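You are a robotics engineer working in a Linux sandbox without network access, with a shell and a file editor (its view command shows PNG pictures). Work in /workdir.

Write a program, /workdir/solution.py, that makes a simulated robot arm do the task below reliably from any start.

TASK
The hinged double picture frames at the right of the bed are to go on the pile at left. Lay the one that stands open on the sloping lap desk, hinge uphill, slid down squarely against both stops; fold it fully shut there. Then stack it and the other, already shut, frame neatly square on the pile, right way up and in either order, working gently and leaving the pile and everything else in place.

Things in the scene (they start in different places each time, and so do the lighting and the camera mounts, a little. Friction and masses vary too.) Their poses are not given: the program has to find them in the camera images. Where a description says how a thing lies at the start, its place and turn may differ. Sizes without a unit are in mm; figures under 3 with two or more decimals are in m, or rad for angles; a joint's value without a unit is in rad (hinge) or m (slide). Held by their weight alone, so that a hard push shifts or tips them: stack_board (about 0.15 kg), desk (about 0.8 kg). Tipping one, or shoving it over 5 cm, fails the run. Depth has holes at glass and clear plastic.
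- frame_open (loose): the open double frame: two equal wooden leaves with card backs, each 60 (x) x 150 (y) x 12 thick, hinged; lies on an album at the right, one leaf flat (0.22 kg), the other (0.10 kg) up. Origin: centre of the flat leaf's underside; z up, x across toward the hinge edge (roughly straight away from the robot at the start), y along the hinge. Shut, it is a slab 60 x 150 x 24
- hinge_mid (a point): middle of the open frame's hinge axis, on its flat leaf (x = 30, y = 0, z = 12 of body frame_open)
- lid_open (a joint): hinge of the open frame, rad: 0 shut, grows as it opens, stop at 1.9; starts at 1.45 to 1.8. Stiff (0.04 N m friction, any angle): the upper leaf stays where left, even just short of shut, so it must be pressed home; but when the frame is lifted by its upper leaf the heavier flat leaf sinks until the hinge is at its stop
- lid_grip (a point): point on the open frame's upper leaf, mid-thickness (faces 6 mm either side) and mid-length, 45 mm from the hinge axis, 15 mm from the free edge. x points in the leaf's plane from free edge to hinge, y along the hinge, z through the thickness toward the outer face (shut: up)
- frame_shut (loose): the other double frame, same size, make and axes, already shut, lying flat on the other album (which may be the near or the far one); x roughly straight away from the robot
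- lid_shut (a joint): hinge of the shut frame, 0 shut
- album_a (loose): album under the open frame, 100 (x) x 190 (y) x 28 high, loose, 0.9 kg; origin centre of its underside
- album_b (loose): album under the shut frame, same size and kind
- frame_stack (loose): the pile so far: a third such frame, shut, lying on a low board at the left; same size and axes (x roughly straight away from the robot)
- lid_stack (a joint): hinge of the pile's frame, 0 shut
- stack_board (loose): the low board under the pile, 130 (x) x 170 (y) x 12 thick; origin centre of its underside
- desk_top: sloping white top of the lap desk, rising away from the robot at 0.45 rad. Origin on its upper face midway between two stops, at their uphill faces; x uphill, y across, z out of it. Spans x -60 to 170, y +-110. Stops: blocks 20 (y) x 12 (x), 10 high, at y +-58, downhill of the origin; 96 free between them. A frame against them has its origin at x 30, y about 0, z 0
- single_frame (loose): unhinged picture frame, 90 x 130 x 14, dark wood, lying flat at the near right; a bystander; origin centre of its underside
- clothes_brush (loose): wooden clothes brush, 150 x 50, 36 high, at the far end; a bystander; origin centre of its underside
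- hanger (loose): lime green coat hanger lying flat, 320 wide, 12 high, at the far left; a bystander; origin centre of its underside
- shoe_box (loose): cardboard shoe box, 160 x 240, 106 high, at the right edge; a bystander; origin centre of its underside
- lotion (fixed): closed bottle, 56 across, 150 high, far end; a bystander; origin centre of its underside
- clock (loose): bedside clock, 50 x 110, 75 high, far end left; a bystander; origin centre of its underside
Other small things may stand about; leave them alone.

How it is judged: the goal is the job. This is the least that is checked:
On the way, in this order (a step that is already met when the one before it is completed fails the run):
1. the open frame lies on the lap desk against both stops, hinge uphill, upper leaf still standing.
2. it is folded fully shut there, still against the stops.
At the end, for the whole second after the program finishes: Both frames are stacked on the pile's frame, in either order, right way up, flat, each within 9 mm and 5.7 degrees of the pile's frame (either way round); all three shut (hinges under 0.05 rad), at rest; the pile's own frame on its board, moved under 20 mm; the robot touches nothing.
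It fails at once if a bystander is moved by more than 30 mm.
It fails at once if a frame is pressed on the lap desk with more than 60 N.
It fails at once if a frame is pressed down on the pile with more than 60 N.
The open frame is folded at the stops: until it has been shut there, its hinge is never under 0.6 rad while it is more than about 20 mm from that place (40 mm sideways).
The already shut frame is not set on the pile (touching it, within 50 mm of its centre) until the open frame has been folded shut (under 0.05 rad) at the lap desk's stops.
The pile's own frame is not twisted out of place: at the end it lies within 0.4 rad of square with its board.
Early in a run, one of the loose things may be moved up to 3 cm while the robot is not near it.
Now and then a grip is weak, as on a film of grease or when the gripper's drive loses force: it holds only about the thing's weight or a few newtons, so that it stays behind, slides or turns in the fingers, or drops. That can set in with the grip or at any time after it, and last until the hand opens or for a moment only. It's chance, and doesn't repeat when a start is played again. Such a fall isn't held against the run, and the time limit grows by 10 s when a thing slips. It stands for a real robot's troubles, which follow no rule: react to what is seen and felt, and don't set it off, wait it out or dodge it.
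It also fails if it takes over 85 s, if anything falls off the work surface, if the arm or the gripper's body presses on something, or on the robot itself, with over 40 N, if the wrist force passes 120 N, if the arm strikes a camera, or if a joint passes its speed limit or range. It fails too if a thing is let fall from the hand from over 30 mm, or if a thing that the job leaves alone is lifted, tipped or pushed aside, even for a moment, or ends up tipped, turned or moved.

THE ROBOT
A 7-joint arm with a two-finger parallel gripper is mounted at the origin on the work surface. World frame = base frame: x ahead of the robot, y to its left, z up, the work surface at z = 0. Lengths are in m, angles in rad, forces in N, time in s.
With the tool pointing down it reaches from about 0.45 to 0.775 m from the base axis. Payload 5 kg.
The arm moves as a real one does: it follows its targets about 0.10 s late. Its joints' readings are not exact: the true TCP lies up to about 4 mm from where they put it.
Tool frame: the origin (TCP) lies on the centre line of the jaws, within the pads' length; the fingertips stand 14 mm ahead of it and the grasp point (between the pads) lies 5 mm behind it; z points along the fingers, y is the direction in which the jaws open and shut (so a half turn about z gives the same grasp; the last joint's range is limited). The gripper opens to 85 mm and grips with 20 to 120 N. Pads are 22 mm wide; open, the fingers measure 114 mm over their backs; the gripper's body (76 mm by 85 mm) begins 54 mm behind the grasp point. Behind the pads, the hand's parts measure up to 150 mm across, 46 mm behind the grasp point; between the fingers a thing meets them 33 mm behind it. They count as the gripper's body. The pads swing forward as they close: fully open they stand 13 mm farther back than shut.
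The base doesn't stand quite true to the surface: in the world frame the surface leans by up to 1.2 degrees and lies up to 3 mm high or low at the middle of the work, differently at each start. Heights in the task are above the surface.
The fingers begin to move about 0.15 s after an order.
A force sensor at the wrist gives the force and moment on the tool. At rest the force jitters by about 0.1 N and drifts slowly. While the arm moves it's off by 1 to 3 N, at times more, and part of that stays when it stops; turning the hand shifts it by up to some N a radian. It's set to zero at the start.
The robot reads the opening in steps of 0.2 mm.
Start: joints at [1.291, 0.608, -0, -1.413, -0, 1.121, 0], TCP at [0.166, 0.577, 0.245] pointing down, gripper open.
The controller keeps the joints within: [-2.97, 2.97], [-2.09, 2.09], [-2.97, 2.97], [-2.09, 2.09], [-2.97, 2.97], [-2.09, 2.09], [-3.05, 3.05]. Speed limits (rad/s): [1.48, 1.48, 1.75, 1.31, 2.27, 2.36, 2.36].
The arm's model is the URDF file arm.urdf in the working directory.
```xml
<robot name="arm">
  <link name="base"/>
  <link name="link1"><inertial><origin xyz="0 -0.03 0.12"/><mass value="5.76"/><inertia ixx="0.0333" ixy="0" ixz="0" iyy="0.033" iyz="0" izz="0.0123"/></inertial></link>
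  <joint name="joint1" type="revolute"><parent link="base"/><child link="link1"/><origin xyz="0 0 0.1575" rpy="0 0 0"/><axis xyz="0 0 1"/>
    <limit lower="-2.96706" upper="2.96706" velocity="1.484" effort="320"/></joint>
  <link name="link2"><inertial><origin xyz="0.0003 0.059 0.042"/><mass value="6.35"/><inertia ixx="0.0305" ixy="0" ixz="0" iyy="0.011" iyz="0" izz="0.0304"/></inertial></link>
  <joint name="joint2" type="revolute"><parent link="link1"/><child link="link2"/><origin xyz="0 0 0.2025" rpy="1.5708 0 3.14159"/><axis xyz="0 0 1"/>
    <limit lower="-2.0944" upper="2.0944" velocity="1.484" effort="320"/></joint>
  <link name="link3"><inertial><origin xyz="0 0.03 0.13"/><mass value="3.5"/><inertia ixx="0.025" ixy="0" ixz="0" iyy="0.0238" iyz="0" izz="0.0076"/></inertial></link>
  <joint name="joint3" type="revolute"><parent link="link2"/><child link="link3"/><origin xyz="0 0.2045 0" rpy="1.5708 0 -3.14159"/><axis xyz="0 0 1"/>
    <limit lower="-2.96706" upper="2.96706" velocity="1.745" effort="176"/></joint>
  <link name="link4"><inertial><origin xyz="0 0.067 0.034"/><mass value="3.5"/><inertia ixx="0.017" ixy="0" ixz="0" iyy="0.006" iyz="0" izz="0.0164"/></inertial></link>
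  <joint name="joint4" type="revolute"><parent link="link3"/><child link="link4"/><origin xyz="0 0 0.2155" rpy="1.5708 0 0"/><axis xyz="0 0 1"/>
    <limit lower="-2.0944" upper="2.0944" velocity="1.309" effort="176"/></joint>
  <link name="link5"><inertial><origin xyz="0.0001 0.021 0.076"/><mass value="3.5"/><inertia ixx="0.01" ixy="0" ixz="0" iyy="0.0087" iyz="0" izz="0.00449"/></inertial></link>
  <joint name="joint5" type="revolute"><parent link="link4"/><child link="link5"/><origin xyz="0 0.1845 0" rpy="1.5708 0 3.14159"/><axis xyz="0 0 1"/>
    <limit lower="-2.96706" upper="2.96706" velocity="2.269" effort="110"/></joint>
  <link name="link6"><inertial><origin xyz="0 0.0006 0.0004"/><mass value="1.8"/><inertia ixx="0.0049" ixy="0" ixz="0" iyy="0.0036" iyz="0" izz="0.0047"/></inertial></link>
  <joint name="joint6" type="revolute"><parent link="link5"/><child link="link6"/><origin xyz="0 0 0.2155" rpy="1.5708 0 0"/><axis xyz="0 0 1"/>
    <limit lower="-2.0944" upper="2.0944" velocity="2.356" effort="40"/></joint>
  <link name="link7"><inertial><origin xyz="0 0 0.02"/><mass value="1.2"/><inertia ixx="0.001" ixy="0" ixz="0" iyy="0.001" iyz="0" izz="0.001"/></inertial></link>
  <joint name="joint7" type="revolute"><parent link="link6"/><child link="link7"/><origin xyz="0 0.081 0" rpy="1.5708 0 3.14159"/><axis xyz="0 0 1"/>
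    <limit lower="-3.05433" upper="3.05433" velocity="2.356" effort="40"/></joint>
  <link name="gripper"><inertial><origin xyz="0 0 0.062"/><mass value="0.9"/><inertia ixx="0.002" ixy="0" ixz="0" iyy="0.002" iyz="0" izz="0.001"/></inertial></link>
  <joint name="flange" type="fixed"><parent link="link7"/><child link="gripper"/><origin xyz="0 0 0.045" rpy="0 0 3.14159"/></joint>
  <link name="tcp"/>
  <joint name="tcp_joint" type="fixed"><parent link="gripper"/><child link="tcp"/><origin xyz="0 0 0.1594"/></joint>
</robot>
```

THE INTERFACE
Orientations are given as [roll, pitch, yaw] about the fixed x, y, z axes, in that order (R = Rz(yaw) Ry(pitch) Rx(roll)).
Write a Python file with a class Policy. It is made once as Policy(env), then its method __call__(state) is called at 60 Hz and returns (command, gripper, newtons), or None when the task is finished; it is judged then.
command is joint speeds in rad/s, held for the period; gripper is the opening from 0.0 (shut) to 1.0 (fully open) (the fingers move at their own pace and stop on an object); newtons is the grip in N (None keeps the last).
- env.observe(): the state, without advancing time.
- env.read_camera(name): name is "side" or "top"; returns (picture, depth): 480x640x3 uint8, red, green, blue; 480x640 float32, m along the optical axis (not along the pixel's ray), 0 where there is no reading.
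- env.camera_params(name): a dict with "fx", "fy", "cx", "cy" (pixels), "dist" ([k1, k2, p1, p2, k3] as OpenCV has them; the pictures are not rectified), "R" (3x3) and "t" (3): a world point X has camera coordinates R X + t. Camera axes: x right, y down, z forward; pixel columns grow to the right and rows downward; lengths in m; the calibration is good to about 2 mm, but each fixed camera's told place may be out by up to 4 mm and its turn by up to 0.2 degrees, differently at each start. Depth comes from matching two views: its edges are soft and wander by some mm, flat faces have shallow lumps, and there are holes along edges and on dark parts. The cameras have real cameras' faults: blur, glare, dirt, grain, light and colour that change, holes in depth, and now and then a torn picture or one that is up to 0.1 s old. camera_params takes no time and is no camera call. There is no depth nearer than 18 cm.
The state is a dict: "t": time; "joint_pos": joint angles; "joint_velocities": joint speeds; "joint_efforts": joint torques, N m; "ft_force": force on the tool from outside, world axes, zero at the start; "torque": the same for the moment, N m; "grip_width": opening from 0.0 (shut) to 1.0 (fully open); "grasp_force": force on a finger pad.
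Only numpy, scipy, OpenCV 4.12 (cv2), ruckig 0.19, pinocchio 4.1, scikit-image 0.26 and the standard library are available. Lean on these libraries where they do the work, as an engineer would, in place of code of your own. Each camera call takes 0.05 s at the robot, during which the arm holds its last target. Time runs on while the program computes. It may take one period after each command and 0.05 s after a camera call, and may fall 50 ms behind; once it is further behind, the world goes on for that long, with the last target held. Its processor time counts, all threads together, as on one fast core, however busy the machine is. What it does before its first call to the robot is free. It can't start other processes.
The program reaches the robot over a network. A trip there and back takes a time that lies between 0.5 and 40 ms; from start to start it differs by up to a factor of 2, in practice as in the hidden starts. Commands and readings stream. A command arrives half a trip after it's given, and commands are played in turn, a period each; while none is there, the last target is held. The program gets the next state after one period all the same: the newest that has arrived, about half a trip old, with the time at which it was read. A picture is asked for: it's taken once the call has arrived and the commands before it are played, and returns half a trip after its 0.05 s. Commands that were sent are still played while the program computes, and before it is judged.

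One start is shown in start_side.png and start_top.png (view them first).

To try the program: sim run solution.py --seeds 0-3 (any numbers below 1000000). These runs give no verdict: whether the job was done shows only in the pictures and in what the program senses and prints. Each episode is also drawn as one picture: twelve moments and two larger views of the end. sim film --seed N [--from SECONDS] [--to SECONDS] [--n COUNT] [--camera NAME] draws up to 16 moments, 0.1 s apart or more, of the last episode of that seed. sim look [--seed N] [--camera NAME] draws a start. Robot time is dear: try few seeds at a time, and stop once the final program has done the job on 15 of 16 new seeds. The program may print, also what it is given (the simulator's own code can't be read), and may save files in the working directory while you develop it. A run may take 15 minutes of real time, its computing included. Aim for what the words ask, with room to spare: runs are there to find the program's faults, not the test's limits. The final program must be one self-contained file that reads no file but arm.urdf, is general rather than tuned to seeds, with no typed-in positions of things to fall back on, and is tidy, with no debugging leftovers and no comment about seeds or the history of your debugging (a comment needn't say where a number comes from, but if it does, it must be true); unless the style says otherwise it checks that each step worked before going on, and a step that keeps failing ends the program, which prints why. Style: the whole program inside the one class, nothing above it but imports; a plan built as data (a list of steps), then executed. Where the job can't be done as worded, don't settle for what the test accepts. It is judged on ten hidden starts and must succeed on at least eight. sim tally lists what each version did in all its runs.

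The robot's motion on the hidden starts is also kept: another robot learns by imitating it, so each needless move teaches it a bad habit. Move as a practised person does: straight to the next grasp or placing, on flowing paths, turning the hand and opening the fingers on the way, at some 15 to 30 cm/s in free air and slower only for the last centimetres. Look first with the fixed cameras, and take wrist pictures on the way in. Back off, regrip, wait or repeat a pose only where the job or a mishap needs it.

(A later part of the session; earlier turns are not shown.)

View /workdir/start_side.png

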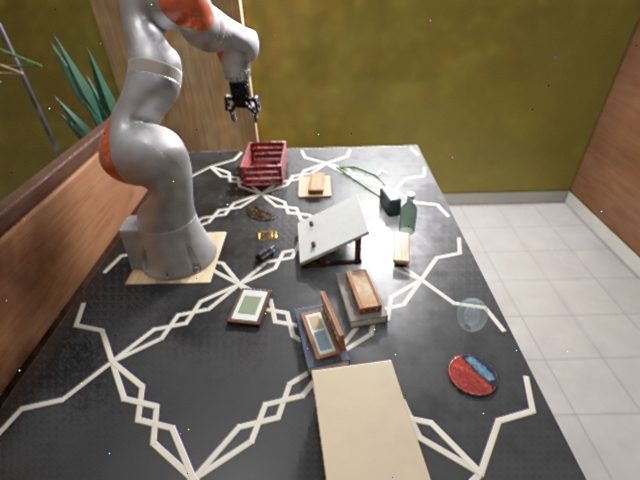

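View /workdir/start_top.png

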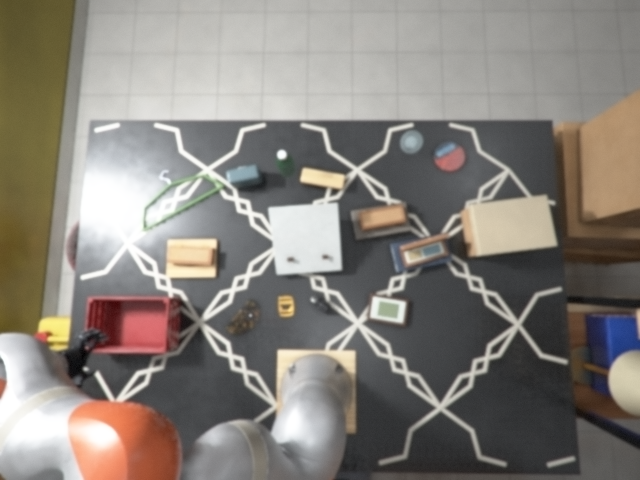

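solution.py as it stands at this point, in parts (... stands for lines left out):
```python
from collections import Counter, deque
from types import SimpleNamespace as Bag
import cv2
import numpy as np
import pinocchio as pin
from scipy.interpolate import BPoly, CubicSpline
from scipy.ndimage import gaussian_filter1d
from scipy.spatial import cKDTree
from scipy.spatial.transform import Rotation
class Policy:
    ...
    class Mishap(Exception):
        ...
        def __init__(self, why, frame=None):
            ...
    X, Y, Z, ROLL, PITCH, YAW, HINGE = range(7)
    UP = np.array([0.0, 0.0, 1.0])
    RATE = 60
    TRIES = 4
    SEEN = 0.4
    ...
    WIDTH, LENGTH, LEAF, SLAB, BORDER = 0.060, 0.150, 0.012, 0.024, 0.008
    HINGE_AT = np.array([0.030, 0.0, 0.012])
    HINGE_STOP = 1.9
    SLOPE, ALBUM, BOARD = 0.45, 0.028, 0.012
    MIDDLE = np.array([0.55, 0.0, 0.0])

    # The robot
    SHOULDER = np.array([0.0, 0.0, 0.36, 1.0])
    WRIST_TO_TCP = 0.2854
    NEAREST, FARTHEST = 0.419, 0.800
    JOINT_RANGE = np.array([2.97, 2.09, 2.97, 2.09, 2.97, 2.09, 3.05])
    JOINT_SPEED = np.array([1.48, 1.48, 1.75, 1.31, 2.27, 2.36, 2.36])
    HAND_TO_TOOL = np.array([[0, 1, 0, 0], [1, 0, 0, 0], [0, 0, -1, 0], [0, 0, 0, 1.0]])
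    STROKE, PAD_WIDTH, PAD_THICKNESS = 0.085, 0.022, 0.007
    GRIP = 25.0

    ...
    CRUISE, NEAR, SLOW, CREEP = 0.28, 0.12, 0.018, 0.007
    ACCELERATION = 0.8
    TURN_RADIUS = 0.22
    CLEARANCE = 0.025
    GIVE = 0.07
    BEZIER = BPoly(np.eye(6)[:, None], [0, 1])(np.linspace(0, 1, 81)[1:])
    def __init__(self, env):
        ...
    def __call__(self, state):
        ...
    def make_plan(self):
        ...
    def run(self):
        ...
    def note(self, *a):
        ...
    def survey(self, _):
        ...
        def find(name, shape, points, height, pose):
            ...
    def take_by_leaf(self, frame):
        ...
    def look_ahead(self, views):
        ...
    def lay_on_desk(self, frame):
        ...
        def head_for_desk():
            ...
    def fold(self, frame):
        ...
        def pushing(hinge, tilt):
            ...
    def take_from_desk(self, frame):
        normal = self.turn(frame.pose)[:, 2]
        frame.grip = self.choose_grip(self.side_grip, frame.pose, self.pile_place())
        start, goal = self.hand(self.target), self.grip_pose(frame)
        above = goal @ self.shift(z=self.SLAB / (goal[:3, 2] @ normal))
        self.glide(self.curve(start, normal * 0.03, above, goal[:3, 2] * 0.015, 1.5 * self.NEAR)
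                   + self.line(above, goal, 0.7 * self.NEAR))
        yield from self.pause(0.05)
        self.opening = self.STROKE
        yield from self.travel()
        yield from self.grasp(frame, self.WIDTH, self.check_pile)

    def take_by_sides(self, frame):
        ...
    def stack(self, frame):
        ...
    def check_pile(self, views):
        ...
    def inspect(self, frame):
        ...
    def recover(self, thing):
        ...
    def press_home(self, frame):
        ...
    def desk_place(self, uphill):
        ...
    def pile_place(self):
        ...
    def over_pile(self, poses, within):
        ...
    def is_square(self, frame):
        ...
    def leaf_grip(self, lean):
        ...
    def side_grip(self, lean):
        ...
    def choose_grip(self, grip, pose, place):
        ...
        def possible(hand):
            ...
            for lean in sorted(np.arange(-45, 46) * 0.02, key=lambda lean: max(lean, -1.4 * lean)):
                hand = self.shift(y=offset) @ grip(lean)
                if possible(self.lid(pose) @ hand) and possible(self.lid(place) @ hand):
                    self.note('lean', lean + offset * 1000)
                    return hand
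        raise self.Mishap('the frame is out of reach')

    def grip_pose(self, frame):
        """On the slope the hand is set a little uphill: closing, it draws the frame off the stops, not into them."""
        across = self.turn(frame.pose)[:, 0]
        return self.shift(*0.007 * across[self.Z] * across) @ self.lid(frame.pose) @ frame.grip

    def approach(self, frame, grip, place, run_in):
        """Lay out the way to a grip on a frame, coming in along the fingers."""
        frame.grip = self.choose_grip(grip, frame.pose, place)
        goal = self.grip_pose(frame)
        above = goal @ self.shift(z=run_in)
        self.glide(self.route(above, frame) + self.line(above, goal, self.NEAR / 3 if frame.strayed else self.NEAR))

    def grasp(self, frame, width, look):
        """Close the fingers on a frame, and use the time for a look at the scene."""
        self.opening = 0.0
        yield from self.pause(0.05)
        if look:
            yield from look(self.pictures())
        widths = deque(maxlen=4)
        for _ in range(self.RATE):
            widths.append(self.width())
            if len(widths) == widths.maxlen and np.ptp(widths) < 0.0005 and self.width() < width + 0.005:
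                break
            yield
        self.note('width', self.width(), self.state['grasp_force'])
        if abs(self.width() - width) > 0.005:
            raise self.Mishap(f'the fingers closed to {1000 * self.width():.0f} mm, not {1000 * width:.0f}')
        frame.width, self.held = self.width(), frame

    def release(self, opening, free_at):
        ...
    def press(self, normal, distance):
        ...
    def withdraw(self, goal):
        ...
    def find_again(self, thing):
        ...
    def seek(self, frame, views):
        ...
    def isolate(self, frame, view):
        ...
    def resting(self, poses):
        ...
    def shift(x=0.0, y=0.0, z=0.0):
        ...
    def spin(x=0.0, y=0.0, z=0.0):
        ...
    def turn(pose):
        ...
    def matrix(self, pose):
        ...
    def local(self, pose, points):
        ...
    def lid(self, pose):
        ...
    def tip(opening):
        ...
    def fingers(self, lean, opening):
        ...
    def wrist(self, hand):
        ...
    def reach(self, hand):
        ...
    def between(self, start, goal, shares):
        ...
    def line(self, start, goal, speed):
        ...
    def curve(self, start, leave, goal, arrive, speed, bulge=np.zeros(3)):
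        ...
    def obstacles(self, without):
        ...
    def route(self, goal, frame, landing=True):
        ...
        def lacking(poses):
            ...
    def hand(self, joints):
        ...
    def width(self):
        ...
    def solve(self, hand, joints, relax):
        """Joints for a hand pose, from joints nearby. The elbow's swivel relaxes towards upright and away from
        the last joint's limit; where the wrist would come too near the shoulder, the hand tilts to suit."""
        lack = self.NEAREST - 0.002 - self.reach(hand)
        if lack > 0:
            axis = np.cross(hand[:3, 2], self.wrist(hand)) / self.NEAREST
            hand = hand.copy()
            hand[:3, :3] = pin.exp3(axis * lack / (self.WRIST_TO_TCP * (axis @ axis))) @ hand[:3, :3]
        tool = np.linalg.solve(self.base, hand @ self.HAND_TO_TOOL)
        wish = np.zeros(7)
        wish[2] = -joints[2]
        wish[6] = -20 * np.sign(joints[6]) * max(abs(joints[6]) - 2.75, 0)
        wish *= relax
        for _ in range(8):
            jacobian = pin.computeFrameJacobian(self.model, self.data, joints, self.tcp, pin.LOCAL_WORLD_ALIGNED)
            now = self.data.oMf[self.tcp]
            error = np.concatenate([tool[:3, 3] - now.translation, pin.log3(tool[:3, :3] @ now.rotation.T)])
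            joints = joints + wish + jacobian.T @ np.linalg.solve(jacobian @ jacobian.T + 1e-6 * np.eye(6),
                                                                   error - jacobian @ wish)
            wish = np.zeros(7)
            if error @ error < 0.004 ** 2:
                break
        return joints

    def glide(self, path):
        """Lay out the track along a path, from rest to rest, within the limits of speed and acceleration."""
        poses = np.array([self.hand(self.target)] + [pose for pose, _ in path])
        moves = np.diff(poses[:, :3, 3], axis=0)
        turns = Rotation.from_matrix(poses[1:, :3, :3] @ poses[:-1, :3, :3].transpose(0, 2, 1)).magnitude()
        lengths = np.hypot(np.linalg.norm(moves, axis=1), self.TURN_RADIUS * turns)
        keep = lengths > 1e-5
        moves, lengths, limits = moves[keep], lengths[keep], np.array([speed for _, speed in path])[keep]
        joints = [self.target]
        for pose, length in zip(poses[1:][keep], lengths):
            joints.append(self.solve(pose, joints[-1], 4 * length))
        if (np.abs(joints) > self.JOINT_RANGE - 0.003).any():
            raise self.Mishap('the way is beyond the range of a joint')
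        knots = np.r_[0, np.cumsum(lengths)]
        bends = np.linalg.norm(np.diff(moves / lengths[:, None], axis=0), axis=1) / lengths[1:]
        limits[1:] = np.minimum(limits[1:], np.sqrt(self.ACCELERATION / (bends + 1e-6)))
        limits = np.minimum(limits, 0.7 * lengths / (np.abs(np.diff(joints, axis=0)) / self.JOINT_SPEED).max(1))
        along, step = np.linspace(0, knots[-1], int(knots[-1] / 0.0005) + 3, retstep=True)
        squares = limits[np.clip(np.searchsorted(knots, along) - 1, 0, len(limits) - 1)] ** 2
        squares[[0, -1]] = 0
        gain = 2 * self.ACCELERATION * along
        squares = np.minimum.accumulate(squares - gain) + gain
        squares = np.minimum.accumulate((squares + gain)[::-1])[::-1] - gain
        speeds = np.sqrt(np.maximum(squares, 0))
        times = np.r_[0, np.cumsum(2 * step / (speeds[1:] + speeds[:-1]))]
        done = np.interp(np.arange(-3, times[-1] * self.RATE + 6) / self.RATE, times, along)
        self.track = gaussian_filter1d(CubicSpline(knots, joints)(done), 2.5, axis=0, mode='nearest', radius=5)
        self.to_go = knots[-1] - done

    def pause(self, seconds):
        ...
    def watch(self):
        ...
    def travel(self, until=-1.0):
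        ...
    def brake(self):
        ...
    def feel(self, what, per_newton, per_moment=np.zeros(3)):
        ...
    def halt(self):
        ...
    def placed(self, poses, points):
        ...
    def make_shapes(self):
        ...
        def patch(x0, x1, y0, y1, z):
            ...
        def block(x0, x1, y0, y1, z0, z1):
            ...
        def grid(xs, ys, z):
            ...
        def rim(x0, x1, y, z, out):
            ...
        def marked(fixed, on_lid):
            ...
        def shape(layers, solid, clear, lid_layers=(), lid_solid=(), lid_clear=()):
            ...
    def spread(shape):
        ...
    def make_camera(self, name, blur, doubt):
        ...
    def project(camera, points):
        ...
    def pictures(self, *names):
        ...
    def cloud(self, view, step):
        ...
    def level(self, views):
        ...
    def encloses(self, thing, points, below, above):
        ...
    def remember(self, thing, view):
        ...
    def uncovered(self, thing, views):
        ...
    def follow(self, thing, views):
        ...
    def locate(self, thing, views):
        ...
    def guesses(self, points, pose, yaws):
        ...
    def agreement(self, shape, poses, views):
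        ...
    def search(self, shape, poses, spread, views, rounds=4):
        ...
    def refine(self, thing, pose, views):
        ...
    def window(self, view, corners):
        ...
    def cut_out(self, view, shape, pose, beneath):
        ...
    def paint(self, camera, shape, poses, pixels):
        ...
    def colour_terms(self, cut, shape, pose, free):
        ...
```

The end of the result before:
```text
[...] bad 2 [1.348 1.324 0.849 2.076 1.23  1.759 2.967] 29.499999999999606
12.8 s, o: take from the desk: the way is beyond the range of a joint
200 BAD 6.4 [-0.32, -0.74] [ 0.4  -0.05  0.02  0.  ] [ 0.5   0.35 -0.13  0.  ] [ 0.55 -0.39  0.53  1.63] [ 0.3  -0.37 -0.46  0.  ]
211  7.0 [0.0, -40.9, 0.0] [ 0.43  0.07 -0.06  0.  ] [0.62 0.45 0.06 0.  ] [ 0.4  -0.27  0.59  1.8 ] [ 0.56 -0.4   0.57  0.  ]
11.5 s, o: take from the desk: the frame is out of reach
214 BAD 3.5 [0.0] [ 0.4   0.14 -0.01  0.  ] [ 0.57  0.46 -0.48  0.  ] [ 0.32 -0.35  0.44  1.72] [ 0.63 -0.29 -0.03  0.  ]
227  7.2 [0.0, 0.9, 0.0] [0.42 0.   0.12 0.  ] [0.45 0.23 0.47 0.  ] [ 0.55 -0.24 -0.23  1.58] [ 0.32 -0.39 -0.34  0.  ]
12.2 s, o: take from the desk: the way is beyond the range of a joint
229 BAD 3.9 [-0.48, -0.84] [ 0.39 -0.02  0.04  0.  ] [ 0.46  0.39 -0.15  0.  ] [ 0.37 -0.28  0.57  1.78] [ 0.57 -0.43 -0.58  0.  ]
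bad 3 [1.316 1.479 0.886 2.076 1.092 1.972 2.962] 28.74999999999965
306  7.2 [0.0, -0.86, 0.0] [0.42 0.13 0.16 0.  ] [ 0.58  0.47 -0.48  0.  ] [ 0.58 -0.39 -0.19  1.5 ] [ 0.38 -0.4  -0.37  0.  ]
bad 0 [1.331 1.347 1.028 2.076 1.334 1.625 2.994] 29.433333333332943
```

```bash
cd /workdir; sed -i 's/0.419, 0.800/0.419, 0.812/' solution.py; sed -i 's/^        while 1:$/        while np.hypot(*s.pile.pose[:2])>.71: s.pile.pose[:2]*=.98\n        while 1:/' fuzz.py; cp solution.py sol_bak.py
sed -i "s/            raise self.Mishap('the way is beyond the range of a joint')/            print(np.abs(joints).max(0),np.argmax(np.abs(joints),0),len(joints),joints[0],joints[-1]);raise self.Mishap('the way is beyond the range of a joint')/" solution.py
for k in 0 100 200 300; do python3 fuzz.py $k > fz$k.txt 2>&1 & done; wait; cat fz*.txt; cp sol_bak.py solution.py
```

```text
16  6.9 [-0.28, 0.9, 0.0] [ 0.41 -0.01  0.04  0.  ] [0.37 0.44 0.35 0.  ] [ 0.32 -0.35  0.11  1.48] [ 0.63 -0.35  0.28  0.  ]
27  7.0 [-0.1, 19.28, 0.0] [ 0.41 -0.01  0.15  0.  ] [ 0.57  0.22 -0.3   0.  ] [ 0.45 -0.38  0.51  1.46] [ 0.63 -0.34 -0.19  0.  ]
11.5 s, o: take from the desk: the frame is out of reach
30 BAD 4.2 [0.24] [0.41 0.06 0.1  0.  ] [ 0.59  0.3  -0.39  0.  ] [ 0.37 -0.29 -0.14  1.62] [ 0.53 -0.28  0.32  0.  ]
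11.9 s, o: take from the desk: the frame is out of reach
37 BAD 5.1 [0.12] [ 0.4   0.09 -0.06  0.  ] [ 0.48  0.47 -0.44  0.  ] [ 0.64 -0.26 -0.48  1.7 ] [ 0.33 -0.4  -0.37  0.  ]
39  7.0 [-0.16, 0.88, 0.0] [ 0.42 -0.02  0.03  0.  ] [ 0.57  0.26 -0.27  0.  ] [ 0.63 -0.3  -0.35  1.53] [ 0.49 -0.3  -0.02  0.  ]
58  7.2 [0.0, 40.88, 0.0] [ 0.44 -0.04  0.12  0.  ] [ 0.4   0.3  -0.36  0.  ] [ 0.4  -0.28 -0.1   1.54] [ 0.58 -0.39  0.07  0.  ]
bad 2 [1.291 1.491 0.783 2.076 0.968 1.926 2.968] 29.36666666666628
106  7.0 [-0.04, 0.9, 0.0] [0.41 0.03 0.16 0.  ] [ 0.4   0.3  -0.31  0.  ] [ 0.58 -0.27 -0.31  1.6 ] [ 0.44 -0.34 -0.49  0.  ]
11.6 s, o: take from the desk: the frame is out of reach
113 BAD 3.6 [0.0] [ 0.42  0.06 -0.01  0.  ] [ 0.62  0.34 -0.33  0.  ] [ 0.35 -0.39  0.39  1.52] [ 0.53 -0.26  0.49  0.  ]
[1.172 1.065 0.751 2.076 0.778 0.839 3.063] [88 88 88 11 56 51 65] 89 [ 0.214  0.518 -0.136 -2.057  0.133  0.69  -1.601] [-1.172  1.065  0.751 -2.063  0.513  0.592 -2.909]
12.7 s, o: take from the desk: the way is beyond the range of a joint
152 BAD 3.7 [-0.54, -20.9] [0.4  0.05 0.01 0.  ] [ 0.55  0.44 -0.13  0.  ] [ 0.36 -0.27  0.49  1.52] [ 0.65 -0.27  0.13  0.  ]
bad 2 [1.348 1.324 0.849 2.076 1.23  1.759 2.967] 29.499999999999606
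[1.225 0.94  0.689 2.076 0.708 0.786 3.052] [87 87 87 10 57 50 66] 88 [ 0.034  0.523 -0.182 -2.063  0.106  0.688 -1.811] [-1.225  0.94   0.689 -2.062  0.486  0.588 -2.923]
12.8 s, o: take from the desk: the way is beyond the range of a joint
200 BAD 6.4 [-0.32, -0.74] [ 0.4  -0.05  0.02  0.  ] [ 0.5   0.35 -0.13  0.  ] [ 0.55 -0.39  0.53  1.63] [ 0.3  -0.37 -0.46  0.  ]
[1.291 1.79  0.159 1.883 0.077 2.106 1.764] [ 0 78 45 35 36 78 78] 91 [ 1.291  0.608  0.    -1.413 -0.     1.121  0.   ] [-0.419  1.72  -0.087  0.292 -0.042  1.896 -1.761]
0.0 s, o: take by the upper leaf: the way is beyond the range of a joint
209 BAD 0.0 [0.1] [ 0.53 -0.1  -0.12  0.  ] [0.55 0.41 0.21 0.  ] [ 0.64 -0.32 -0.25  1.77] [ 0.31 -0.39 -0.07  0.  ]
11.5 s, o: take from the desk: the frame is out of reach
214 BAD 3.5 [0.0] [ 0.4   0.14 -0.01  0.  ] [ 0.55  0.44 -0.48  0.  ] [ 0.32 -0.35  0.44  1.72] [ 0.63 -0.29 -0.03  0.  ]
227  7.2 [0.0, 0.9, 0.0] [0.42 0.   0.12 0.  ] [0.45 0.23 0.47 0.  ] [ 0.55 -0.24 -0.23  1.58] [ 0.32 -0.39 -0.34  0.  ]
[1.227 1.017 0.731 2.076 0.722 0.835 3.069] [87 87 87 62 55 50 63] 88 [ 0.139  0.53  -0.202 -2.06   0.116  0.72  -1.748] [-1.227  1.017  0.731 -2.06   0.445  0.612 -2.912]
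12.2 s, o: take from the desk: the way is beyond the range of a joint
229 BAD 3.9 [-0.48, -0.84] [ 0.39 -0.02  0.04  0.  ] [ 0.46  0.39 -0.15  0.  ] [ 0.37 -0.28  0.57  1.78] [ 0.57 -0.43 -0.58  0.  ]
bad 4 [1.316 1.479 0.835 2.076 1.092 1.972 2.962] 28.74999999999965
306  7.2 [0.0, -0.86, 0.0] [0.42 0.13 0.16 0.  ] [ 0.55  0.44 -0.48  0.  ] [ 0.58 -0.39 -0.19  1.5 ] [ 0.38 -0.4  -0.37  0.  ]
bad 0 [1.331 1.399 1.142 2.076 1.247 1.625 2.994] 28.98333333333297
```

```bash
cd /workdir; python3 - <<'E'
s=open('solution.py').read()
def rep(a,b):
    global s
    assert a in s,a
    s=s.replace(a,b)
def cut(a,b,new):
    global s
    i=s.index(a);j=s.index(b,i);s=s[:i]+new+s[j:]
rep("-20 * np.sign(joints[6]) * max(abs(joints[6]) - 2.75, 0)","-40 * np.sign(joints[6]) * max(abs(joints[6]) - 2.65, 0)")
cut("    def grip_pose","    def grasp(self",'''    def aim_grip(self, frame, grip, place):
        """Choose a frame's grip and return the hand's pose for it, allowing for what the closing fingers will move.

        They draw a frame on the slope off the stops, never into them, and they right a leaf that leans far back."""
        pose = frame.pose.copy()
        pose[self.HINGE] -= np.clip(pose[self.HINGE] + pose[self.PITCH] - 1.65, 0, 0.15)
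        across = self.turn(pose)[:, 0]
        pose[:3] += 0.007 * across[self.Z] * across
        frame.grip = self.choose_grip(grip, pose, place)
        return self.lid(pose) @ frame.grip

    def approach(self, frame, grip, place, run_in):
        """Lay out the way to a grip on a frame, coming in along the fingers."""
        goal = self.aim_grip(frame, grip, place)
        above = goal @ self.shift(z=run_in)
        self.glide(self.route(above, frame) + self.line(above, goal, self.NEAR / 3 if frame.strayed else self.NEAR))

''')
rep("""        frame.grip = self.choose_grip(self.side_grip, frame.pose, self.pile_place())
        start, goal = self.hand(self.target), self.grip_pose(frame)
""","""        start, goal = self.hand(self.target), self.aim_grip(frame, self.side_grip, self.pile_place())
""")
open('solution.py','w').write(s)
E
for k in 0 100 200 300; do python3 fuzz.py $k > fz$k.txt 2>&1 & done; wait; cat fz*.txt; sed -n 1,420p solution.py
```

```text
16  6.9 [-0.28, 0.88, 0.0] [ 0.41 -0.01  0.04  0.  ] [0.37 0.44 0.35 0.  ] [ 0.32 -0.35  0.11  1.48] [ 0.63 -0.35  0.28  0.  ]
27  6.9 [-0.1, 19.3, 0.0] [ 0.41 -0.01  0.15  0.  ] [ 0.57  0.22 -0.3   0.  ] [ 0.45 -0.38  0.51  1.46] [ 0.63 -0.34 -0.19  0.  ]
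11.5 s, o: take from the desk: the frame is out of reach
30 BAD 4.2 [0.24] [0.41 0.06 0.1  0.  ] [ 0.59  0.3  -0.39  0.  ] [ 0.37 -0.29 -0.14  1.62] [ 0.53 -0.28  0.32  0.  ]
37  6.8 [0.12, -39.32, 0.0] [ 0.4   0.09 -0.06  0.  ] [ 0.48  0.47 -0.44  0.  ] [ 0.64 -0.26 -0.48  1.7 ] [ 0.33 -0.4  -0.37  0.  ]
39  7.0 [-0.16, 0.86, 0.0] [ 0.42 -0.02  0.03  0.  ] [ 0.57  0.26 -0.27  0.  ] [ 0.63 -0.3  -0.35  1.53] [ 0.49 -0.3  -0.02  0.  ]
58  7.2 [0.0, 40.88, 0.0] [ 0.44 -0.04  0.12  0.  ] [ 0.4   0.3  -0.36  0.  ] [ 0.4  -0.28 -0.1   1.54] [ 0.58 -0.39  0.07  0.  ]
bad 1 [1.313 1.514 0.873 2.076 0.979 1.975 2.818] 29.316666666666283
106  7.0 [-0.04, 0.88, 0.0] [0.41 0.03 0.16 0.  ] [ 0.4   0.3  -0.31  0.  ] [ 0.58 -0.27 -0.31  1.6 ] [ 0.44 -0.34 -0.49  0.  ]
11.6 s, o: take from the desk: the frame is out of reach
113 BAD 4.8 [0.0] [ 0.42  0.06 -0.01  0.  ] [ 0.62  0.34 -0.33  0.  ] [ 0.35 -0.39  0.39  1.52] [ 0.53 -0.26  0.49  0.  ]
152  6.6 [-0.54, -20.9, 0.0] [0.4  0.05 0.01 0.  ] [ 0.55  0.44 -0.13  0.  ] [ 0.36 -0.27  0.49  1.52] [ 0.65 -0.27  0.13  0.  ]
bad 1 [1.415 1.316 0.947 2.076 1.099 1.737 2.844] 29.499999999999606
11.6 s, o: take from the desk: the frame is out of reach
214 BAD 3.6 [0.0] [ 0.4   0.14 -0.01  0.  ] [ 0.55  0.44 -0.48  0.  ] [ 0.32 -0.35  0.44  1.72] [ 0.63 -0.29 -0.03  0.  ]
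227  7.2 [0.0, 0.9, 0.0] [0.42 0.   0.12 0.  ] [0.45 0.23 0.47 0.  ] [ 0.55 -0.24 -0.23  1.58] [ 0.32 -0.39 -0.34  0.  ]
bad 1 [1.371 1.453 0.943 2.076 1.042 1.936 2.848] 29.533333333332937
bad 0 [1.393 1.326 1.042 2.076 1.103 1.625 2.803] 28.93333333333297
from collections import Counter, deque
from types import SimpleNamespace as Bag

import cv2
import numpy as np
import pinocchio as pin
from scipy.interpolate import BPoly, CubicSpline
from scipy.ndimage import gaussian_filter1d
from scipy.spatial import cKDTree
from scipy.spatial.transform import Rotation


class Policy:
    """Folds the open picture frame on the lap desk, then stacks both frames on the pile.

    Everything is expressed in the surface frame: the base frame turned so that the work surface is z = 0.
    A thing's pose is [x, y, z, roll, pitch, yaw, hinge]. A hand pose is a 4 x 4 matrix at the TCP, with
    x along the jaws' travel and z back towards the wrist. The steps of the plan are generators that
    yield once a control period, while the arm follows the track of joint targets that they lay out.
    """

    class Mishap(Exception):
        """A step did not work. Names the frame to look for, if that is not the step's own."""

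        def __init__(self, why, frame=None):
            super().__init__(why)
            self.frame = frame

    X, Y, Z, ROLL, PITCH, YAW, HINGE = range(7)
    UP = np.array([0.0, 0.0, 1.0])
    RATE = 60
    TRIES = 4
    SEEN = 0.4

    # The things
    WIDTH, LENGTH, LEAF, SLAB, BORDER = 0.060, 0.150, 0.012, 0.024, 0.008
    HINGE_AT = np.array([0.030, 0.0, 0.012])
    HINGE_STOP = 1.9
    SLOPE, ALBUM, BOARD = 0.45, 0.028, 0.012
    MIDDLE = np.array([0.55, 0.0, 0.0])

    # The robot
    SHOULDER = np.array([0.0, 0.0, 0.36, 1.0])
    WRIST_TO_TCP = 0.2854
    NEAREST, FARTHEST = 0.419, 0.812
    JOINT_RANGE = np.array([2.97, 2.09, 2.97, 2.09, 2.97, 2.09, 3.05])
    JOINT_SPEED = np.array([1.48, 1.48, 1.75, 1.31, 2.27, 2.36, 2.36])
    HAND_TO_TOOL = np.array([[0, 1, 0, 0], [1, 0, 0, 0], [0, 0, -1, 0], [0, 0, 0, 1.0]])
    STROKE, PAD_WIDTH, PAD_THICKNESS = 0.085, 0.022, 0.007
    GRIP = 25.0

    # The way of moving
    CRUISE, NEAR, SLOW, CREEP = 0.28, 0.12, 0.018, 0.007
    ACCELERATION = 0.8
    TURN_RADIUS = 0.22
    CLEARANCE = 0.025
    GIVE = 0.07
    BEZIER = BPoly(np.eye(6)[:, None], [0, 1])(np.linspace(0, 1, 81)[1:])

    def __init__(self, env):
        cv2.setNumThreads(1)
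        self.model = pin.buildModelFromUrdf('arm.urdf')
        self.data = self.model.createData()
        self.tcp = self.model.getFrameId('tcp')
        self.random = np.random.default_rng(0)
        self.shapes = self.make_shapes()
        self.env = env
        self.cameras = {'top': self.make_camera('top', blur=1.2, doubt=[0.0025, 0.0025]),
                        'side': self.make_camera('side', blur=0.7, doubt=[0.003, 0.006])}
        self.base = np.eye(4)
        self.state = self.target = self.held = None
        self.wrenches = deque([np.zeros(6)] * 14, maxlen=14)
        self.track = np.empty((0, 7))
        self.to_go = np.empty(0)
        self.opening = self.STROKE
        self.desk = self.pile = self.scenery = None
        self.frames, self.stacked = [], []
        self.aim = 0.0
        self.plan = [Bag(name='survey the bed', action=self.survey, frame=None)]
        self.script = self.run()

    def __call__(self, state):
        self.state = state
        self.wrenches.append((np.array([state['ft_force'], state['torque']]) @ self.base[:3, :3].T).ravel())
        if self.target is None:
            self.target = np.array(state['joint_pos'], float)
        if next(self.script, 'finished') == 'finished':
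            return None
        speeds = np.zeros(7)
        if len(self.track):
            limit = 0.9 * self.JOINT_SPEED
            speeds = np.clip((self.track[0] - self.target) * self.RATE, -limit, limit)
            self.target = self.target + speeds / self.RATE
            self.track, self.to_go = self.track[1:], self.to_go[1:]
        return speeds, self.opening / self.STROKE, self.GRIP

    # ---------------------------------------------------------------- the plan

    def make_plan(self):
        """The steps that are left, given how the frames lie."""
        plan = []
        for frame in self.frames:
            steps = []
            if frame.ajar:
                steps += [('press the leaf home', self.press_home)]
            if frame.shape == 'open':
                steps += [('take by the upper leaf', self.take_by_leaf),
                          ('lay against the stops', self.lay_on_desk),
                          ('fold shut', self.fold),
                          ('take from the desk', self.take_from_desk),
                          ('set on the pile', self.stack)]
            elif frame not in self.stacked:
                steps += [('take by the sides', self.take_by_sides),
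                          ('set on the pile', self.stack)]
            plan += [Bag(name=f'{frame.name}: {name}', action=action, frame=frame) for name, action in steps]
        return plan + [Bag(name='inspect the pile', action=self.inspect, frame=self.frames[-1])]

    def run(self):
        """Execute the plan. A mishap replaces it by a fresh look at the scene, from which it is made anew."""
        failures = Counter()
        while self.plan:
            step = self.plan.pop(0)
            self.note(step.name)
            try:
                yield from step.action(step.frame)
            except self.Mishap as mishap:
                failures[step.name] += 1
                print(f'{self.state["t"]:.1f} s, {step.name}: {mishap}')
                yield from self.brake()
                if failures[step.name] >= self.TRIES:
                    print(f'Giving up: "{step.name}" failed {self.TRIES} times.')
                    return
                frame = mishap.frame or step.frame
                self.plan = [Bag(name=f'{frame.name}: find again', action=self.recover, frame=frame) if frame else step]

    def note(self, *a):
        pass

    # ---------------------------------------------------------------- the steps

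    def survey(self, _):
        """Find the desk, the pile at its left and the two frames at its right."""
        views = self.pictures()
        self.level(views)
        points = self.cloud(views[0], 2)

        def find(name, shape, points, height, pose):
            """height: of a surface of the thing; pose: its pose relative to a spot on that surface, in x and y."""
            guesses = self.guesses(points[np.abs(points[:, 2] - height) < 0.005], pose, np.arange(-0.75, 0.8, 0.15))
            spread = self.spread(shape) + [0, 0, 0.004 * (shape == 'desk'), 0, 0, 0, 0]
            pose, score = yield from self.search(shape, guesses, spread, views if shape == 'open' else views[:1], 6)
            if score < self.SEEN:
                raise self.Mishap(f'the {name} is not to be seen')
            thing = Bag(name=name, shape=shape, shifts={}, depths={}, ajar=False, strayed=False)
            yield from self.refine(thing, pose, views)
            self.note(name, thing.pose, score, thing.shifts)
            return thing

        self.desk = yield from find('desk', 'desk', points, 0.09, [-0.06, 0, 0.06, 0, -self.SLOPE, 0, 0])
        aside = points[:, 1] - self.desk.pose[self.Y]
        left, right = points[aside > 0.12], points[aside < -0.12]
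        self.frames = [
            (yield from find('open frame', 'open', right, self.ALBUM + self.LEAF, [0, 0, self.ALBUM, 0, 0, 0, 1.62])),
            (yield from find('shut frame', 'shut', right, self.ALBUM + self.SLAB, [0, 0, self.ALBUM, 0, 0, 0, 0]))]
        for camera in self.cameras.values():
            camera.shift = np.mean([frame.shifts[camera.name] for frame in self.frames], axis=0)
        self.pile = yield from find('pile', 'pile', left, self.BOARD + self.SLAB, [0, 0, self.BOARD, 0, 0, 0, 0])
        for frame in self.frames:
            own = (np.abs(self.local(frame.pose, points)[:, :2]) < [0.075, 0.09]).all(1)
            points[own, 2] = np.minimum(points[own, 2], self.ALBUM)
        self.scenery = points[(points[:, 2] > 0.008) & ~self.encloses(self.desk, points, 0.01, 0.01)]
        self.plan = self.make_plan()

    def take_by_leaf(self, frame):
        """Straddle the upper leaf, looking on the way in whether the frame is still where it was."""
        self.opening = 0.052
        self.approach(frame, self.leaf_grip, self.desk_place(0.0), 0.05)
        yield from self.travel(until=0.09)
        if (yield from self.follow(frame, self.pictures('side'))):
            yield from self.brake()
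            self.approach(frame, self.leaf_grip, self.desk_place(0.0), 0.05)
        yield from self.travel()
        yield from self.grasp(frame, self.LEAF, self.look_ahead)

    def look_ahead(self, views):
        for thing in [self.desk, self.pile] + self.frames[1:]:
            yield from self.follow(thing, views)

    def lay_on_desk(self, frame):
        """Land uphill of the stops and slide down to them.

        The hanging leaf's free edge lands first and gives way softly, which tells just where the slope is."""
        run_in, early = 0.012, self.WIDTH * self.GIVE
        frame.pose[self.HINGE] = self.HINGE_STOP

        def head_for_desk():
            goal = self.lid(self.desk_place(run_in)) @ frame.grip
            normal = self.turn(self.desk.pose)[:, 2]
            above, near, below = (self.shift(*normal * z) @ goal for z in (0.022, early + 0.007, -0.006))
            self.glide(self.route(above, frame) + self.line(above, near, 0.05) + self.line(near, below, self.SLOW))
            return goal

        goal = head_for_desk()
        yield from self.travel(until=0.06)
        if self.uncovered(self.desk, self.pictures('side')):
            yield from self.brake()
            yield from self.follow(self.desk, self.pictures())
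            goal = head_for_desk()
        uphill, across, normal = self.turn(self.desk.pose).T
        yield from self.travel(until=0.024)
        touched = yield from self.feel('the desk', normal / 5.0, across / 0.14)
        self.note('touched', (touched - goal)[:3, 3] @ normal)
        if (touched - goal)[:3, 3] @ normal > early + 0.008:
            yield from self.halt()
            raise self.Mishap('the frame met the desk too early')
        laid = self.shift(*normal * (0.0008 - early)) @ touched
        flat, near, past = (self.shift(*uphill * -x) @ laid for x in (0.002, run_in - 0.005, run_in + 0.011))
        self.glide(self.line(self.hand(self.target), flat, self.SLOW) + self.line(flat, near, self.SLOW)
                   + self.line(near, past, 1.5 * self.CREEP))
        yield from self.travel(until=run_in + 0.008)
        seated = yield from self.feel('the stops', uphill / 2.5)
        yield from self.halt()
        self.note('slid', (seated - laid)[:3, 3] @ -uphill)
        self.held = None

    def fold(self, frame):
        """Open the fingers, sweep the leaf over with the uphill fingertip and press it home."""
        opening, lever = 0.046, 0.037
        start, place = self.hand(self.target), self.desk_place(0.0)
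        seat = self.matrix(place)
        normal, leaf = seat[:3, 2], self.lid(place)[:3, 0]
        felt = (start @ np.linalg.inv(frame.grip) - self.lid(place))[:3] @ [*self.HINGE_AT, 1]
        seat[:3, 3] += felt - leaf * (felt @ normal) / (leaf @ normal)

        def pushing(hinge, tilt):
            """The hand, tilted uphill from the desk's normal, with an edge of that fingertip on the leaf's back."""
            outer_edge = self.PAD_THICKNESS * max(np.sin(tilt - hinge), 0)
            return (seat @ self.shift(*self.HINGE_AT) @ self.spin(y=hinge)
                    @ self.shift(-lever, 0, self.LEAF + outer_edge)
                    @ self.spin(y=tilt - hinge) @ self.shift(-opening / 2, 0, self.tip(opening)))

        tilts = np.arange(place[self.HINGE] - np.pi / 2, 0.8, 0.02)
        tilt = next((tilt for tilt in tilts if self.reach(pushing(0.0, tilt)) > self.NEAREST), tilts[-1])
        sweep = [pushing(*angles) for angles in np.linspace([place[self.HINGE], tilts[0]], [0.28, tilt], 24)]
        shut = pushing(0.0, tilt)
        near, past = (self.shift(*normal * z) @ shut for z in (0.0055, -0.006))
        yield from self.release(opening, frame.width + 0.002)
        self.glide(self.line(start, sweep[0], 0.06) + [(pose, 0.09) for pose in sweep[1:]]
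                   + self.line(sweep[-1], near, 1.5 * self.SLOW) + self.line(near, past, self.CREEP))
        yield from self.travel(until=0.017)
        pressed = yield from self.feel('the shutting of the leaf', normal / 4.0)
        yield from self.halt()
        height = (pressed - shut)[:3, 3] @ normal
        self.note('pressed', height, tilt, seat[:3, 3] - place[:3])
        frame.shape, frame.shifts = 'shut', dict(self.desk.shifts)
        frame.pose = np.r_[seat[:3, 3] + height * normal, place[3:6], 0.0]
        if height > 0.009:
            raise self.Mishap('the leaf stopped short of shut')

    def take_from_desk(self, frame):
        normal = self.turn(frame.pose)[:, 2]
        start, goal = self.hand(self.target), self.aim_grip(frame, self.side_grip, self.pile_place())
        above = goal @ self.shift(z=self.SLAB / (goal[:3, 2] @ normal))
        self.glide(self.curve(start, normal * 0.03, above, goal[:3, 2] * 0.015, 1.5 * self.NEAR)
                   + self.line(above, goal, 0.7 * self.NEAR))
        yield from self.pause(0.05)
        self.opening = self.STROKE
        yield from self.travel()
        yield from self.grasp(frame, self.WIDTH, self.check_pile)

    def take_by_sides(self, frame):
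        yield from self.release(self.STROKE, self.WIDTH)
        self.approach(frame, self.side_grip, self.pile_place(), 0.03)
        yield from self.travel()
        yield from self.grasp(frame, self.WIDTH, None if self.over_pile(frame.pose, 0.15) else self.check_pile)

    def stack(self, frame):
        """Lower the frame onto the pile until it is felt to rest there, and let go."""
        place = self.pile_place()
        goal = self.lid(place) @ self.shift(x=self.aim) @ frame.grip
        above, near, close, below = (self.shift(z=z) @ goal for z in (0.022, 0.011, 0.004, -0.012))
        self.glide(self.route(above, frame) + self.line(above, near, 0.06) + self.line(near, close, self.SLOW)
                   + self.line(close, below, self.CREEP))
        yield from self.travel(until=0.028)
        touched = yield from self.feel('the pile', self.UP / 2.5)
        yield from self.halt()
        self.note('touched', (touched - goal)[:3, 3])
        if (touched - goal)[self.Z, 3] > 0.007:
            raise self.Mishap('the frame met the pile too early')
        self.opening, self.held = self.STROKE, None
        frame.pose, frame.shifts = place, dict(self.pile.shifts)
        self.stacked.append(frame)
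        for other in self.frames:
            if other not in self.stacked:
                yield
                yield from self.follow(other, self.pictures())
        yield from self.release(self.STROKE, self.WIDTH + 0.006)

    def check_pile(self, views):
        """See that the pile has not been moved and that the frame last set on it lies square."""
        if not self.stacked:
            if self.uncovered(self.pile, views):
                raise self.Mishap('the pile has been moved', self.pile)
            return
        frame = self.stacked[-1]
        score = yield from self.locate(frame, views)
        off = self.local(self.pile.pose, frame.pose[:3])
        self.note('stacked', score, off, frame.pose[self.YAW] - self.pile.pose[self.YAW])
        if score < self.SEEN:
            raise self.Mishap(f'the {frame.name} is not to be seen on the pile', frame)
        self.aim = np.clip(self.aim - 0.4 * off[self.X], -0.005, 0.005)
        if not self.is_square(frame):
            raise self.Mishap(f'the {frame.name} lies askew on the pile', frame)

    def inspect(self, frame):
        yield from self.withdraw(self.shift(z=0.10) @ self.spin(z=0.15) @ self.hand(self.target))
        yield from self.check_pile(self.pictures())

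    def recover(self, thing):
        """Put down whatever is still held, find the thing again and plan anew."""
        if self.held:
            if self.width() > self.held.width - 0.004:
                yield from self.press(self.UP, self.hand(self.target)[self.Z, 3] - 0.01)
            hand = self.hand(self.target)
            self.held.pose[[self.X, self.Y, self.YAW]] = *hand[:2, 3], np.arctan2(hand[1, 0], hand[0, 0])
            self.held.ajar = self.held.shape == 'shut'
        self.opening, self.held = np.clip(self.width() + 0.02, 0.05, self.STROKE), None
        yield from self.pause(0.4)
        yield from self.find_again(thing)

    def press_home(self, frame):
        """A slip may leave a shut frame's stiff leaf ajar: press on its middle with the fingers closed."""
        self.opening = 0.0
        top = self.matrix(frame.pose)[:3] @ [0, 0, self.SLAB, 1]
        normal = self.turn(self.resting(frame.pose[None])[0])[:, 2]
        touching = self.shift(*top + self.tip(0.0) * self.UP) @ self.spin(z=frame.pose[self.YAW])
        above, near = (self.shift(*normal * z) @ touching for z in (0.025, 0.010))
        self.glide(self.route(above, frame) + self.line(above, near, self.NEAR / 3))
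        yield from self.travel()
        yield from self.press(normal, 0.04)
        frame.ajar = False
        if not np.allclose(self.turn(frame.pose)[:, 2], normal):
            yield from self.find_again(frame)

    # ---------------------------------------------------------------- parts of steps

    def desk_place(self, uphill):
        """The open frame on the desk, uphill of the stops, with its hinge a little short of fully open."""
        pose = self.desk.pose.copy()
        pose[:3] += self.turn(pose)[:, 0] * (self.WIDTH / 2 + uphill)
        pose[self.HINGE] = self.HINGE_STOP - self.GIVE
        return pose

    def pile_place(self):
        return self.pile.pose + np.r_[self.UP * self.SLAB * (len(self.stacked) + 1), np.zeros(4)]

    def over_pile(self, poses, within):
        return np.linalg.norm((poses - self.pile.pose)[..., :2], axis=-1) < within

    def is_square(self, frame):
        twist = frame.pose[self.YAW] - self.pile.pose[self.YAW]
        return self.over_pile(frame.pose, 0.007) and abs(np.sin(twist)) < 0.07

    def leaf_grip(self, lean):
        """Across the upper leaf's thickness, from its free edge and deep down."""
        return (self.shift(*self.HINGE_AT) @ self.spin(y=-np.pi / 2) @ self.shift(self.LEAF / 2, 0, 0.024)
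                @ self.fingers(lean, self.LEAF))

    def side_grip(self, lean):
        """Across the shut frame's width, with the pads low enough to hold both leaves."""
        return self.shift(z=0.0055) @ self.fingers(lean, self.WIDTH)

    def choose_grip(self, grip, pose, place):
        """The grip with the least lean that is free and within reach both at a frame's pose and at its place.

        Held square to the slope, the hand would often put the wrist nearer the shoulder than the elbow allows.
        Leaning it about the jaw axis gains that distance and keeps the pads flat on the frame."""
        things = self.obstacles(self.frames)

        def possible(hand):
            x, y, z = ((things - hand[:3, 3]) @ hand[:3, :3]).T
            at_body = (np.abs(x) < np.interp(z, [0.05, 0.07], [0.065, 0.08])) & (np.abs(y) < 0.044) & (z > 0.05)
            at_fingers = (np.abs(x) < 0.058) & (np.abs(y) < 0.014) & (z > 0.002)
            return self.NEAREST < self.reach(hand) < self.FARTHEST and (at_body | at_fingers).sum() < 3

        for offset in (0.0, 0.02, -0.02, 0.04, -0.04):
            for lean in sorted(np.arange(-45, 46) * 0.02, key=lambda lean: max(lean, -1.4 * lean)):
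                hand = self.shift(y=offset) @ grip(lean)
                if possible(self.lid(pose) @ hand) and possible(self.lid(place) @ hand):
                    self.note('lean', lean + offset * 1000)
                    return hand
        raise self.Mishap('the frame is out of reach')

    def aim_grip(self, frame, grip, place):
        """Choose a frame's grip and return the hand's pose for it, allowing for what the closing fingers will move.

        They draw a frame on the slope off the stops, never into them, and they right a leaf that leans far back."""
        pose = frame.pose.copy()
        pose[self.HINGE] -= np.clip(pose[self.HINGE] + pose[self.PITCH] - 1.65, 0, 0.15)
        across = self.turn(pose)[:, 0]
        pose[:3] += 0.007 * across[self.Z] * across
        frame.grip = self.choose_grip(grip, pose, place)
        return self.lid(pose) @ frame.grip

    def approach(self, frame, grip, place, run_in):
        """Lay out the way to a grip on a frame, coming in along the fingers."""
        goal = self.aim_grip(frame, grip, place)
        above = goal @ self.shift(z=run_in)
        self.glide(self.route(above, frame) + self.line(above, goal, self.NEAR / 3 if frame.strayed else self.NEAR))

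    def grasp(self, frame, width, look):
        """Close the fingers on a frame, and use the time for a look at the scene."""
        self.opening = 0.0
        yield from self.pause(0.05)
        if look:
            yield from look(self.pictures())
        widths = deque(maxlen=4)
        for _ in range(self.RATE):
            widths.append(self.width())
            if len(widths) == widths.maxlen and np.ptp(widths) < 0.0005 and self.width() < width + 0.005:
```

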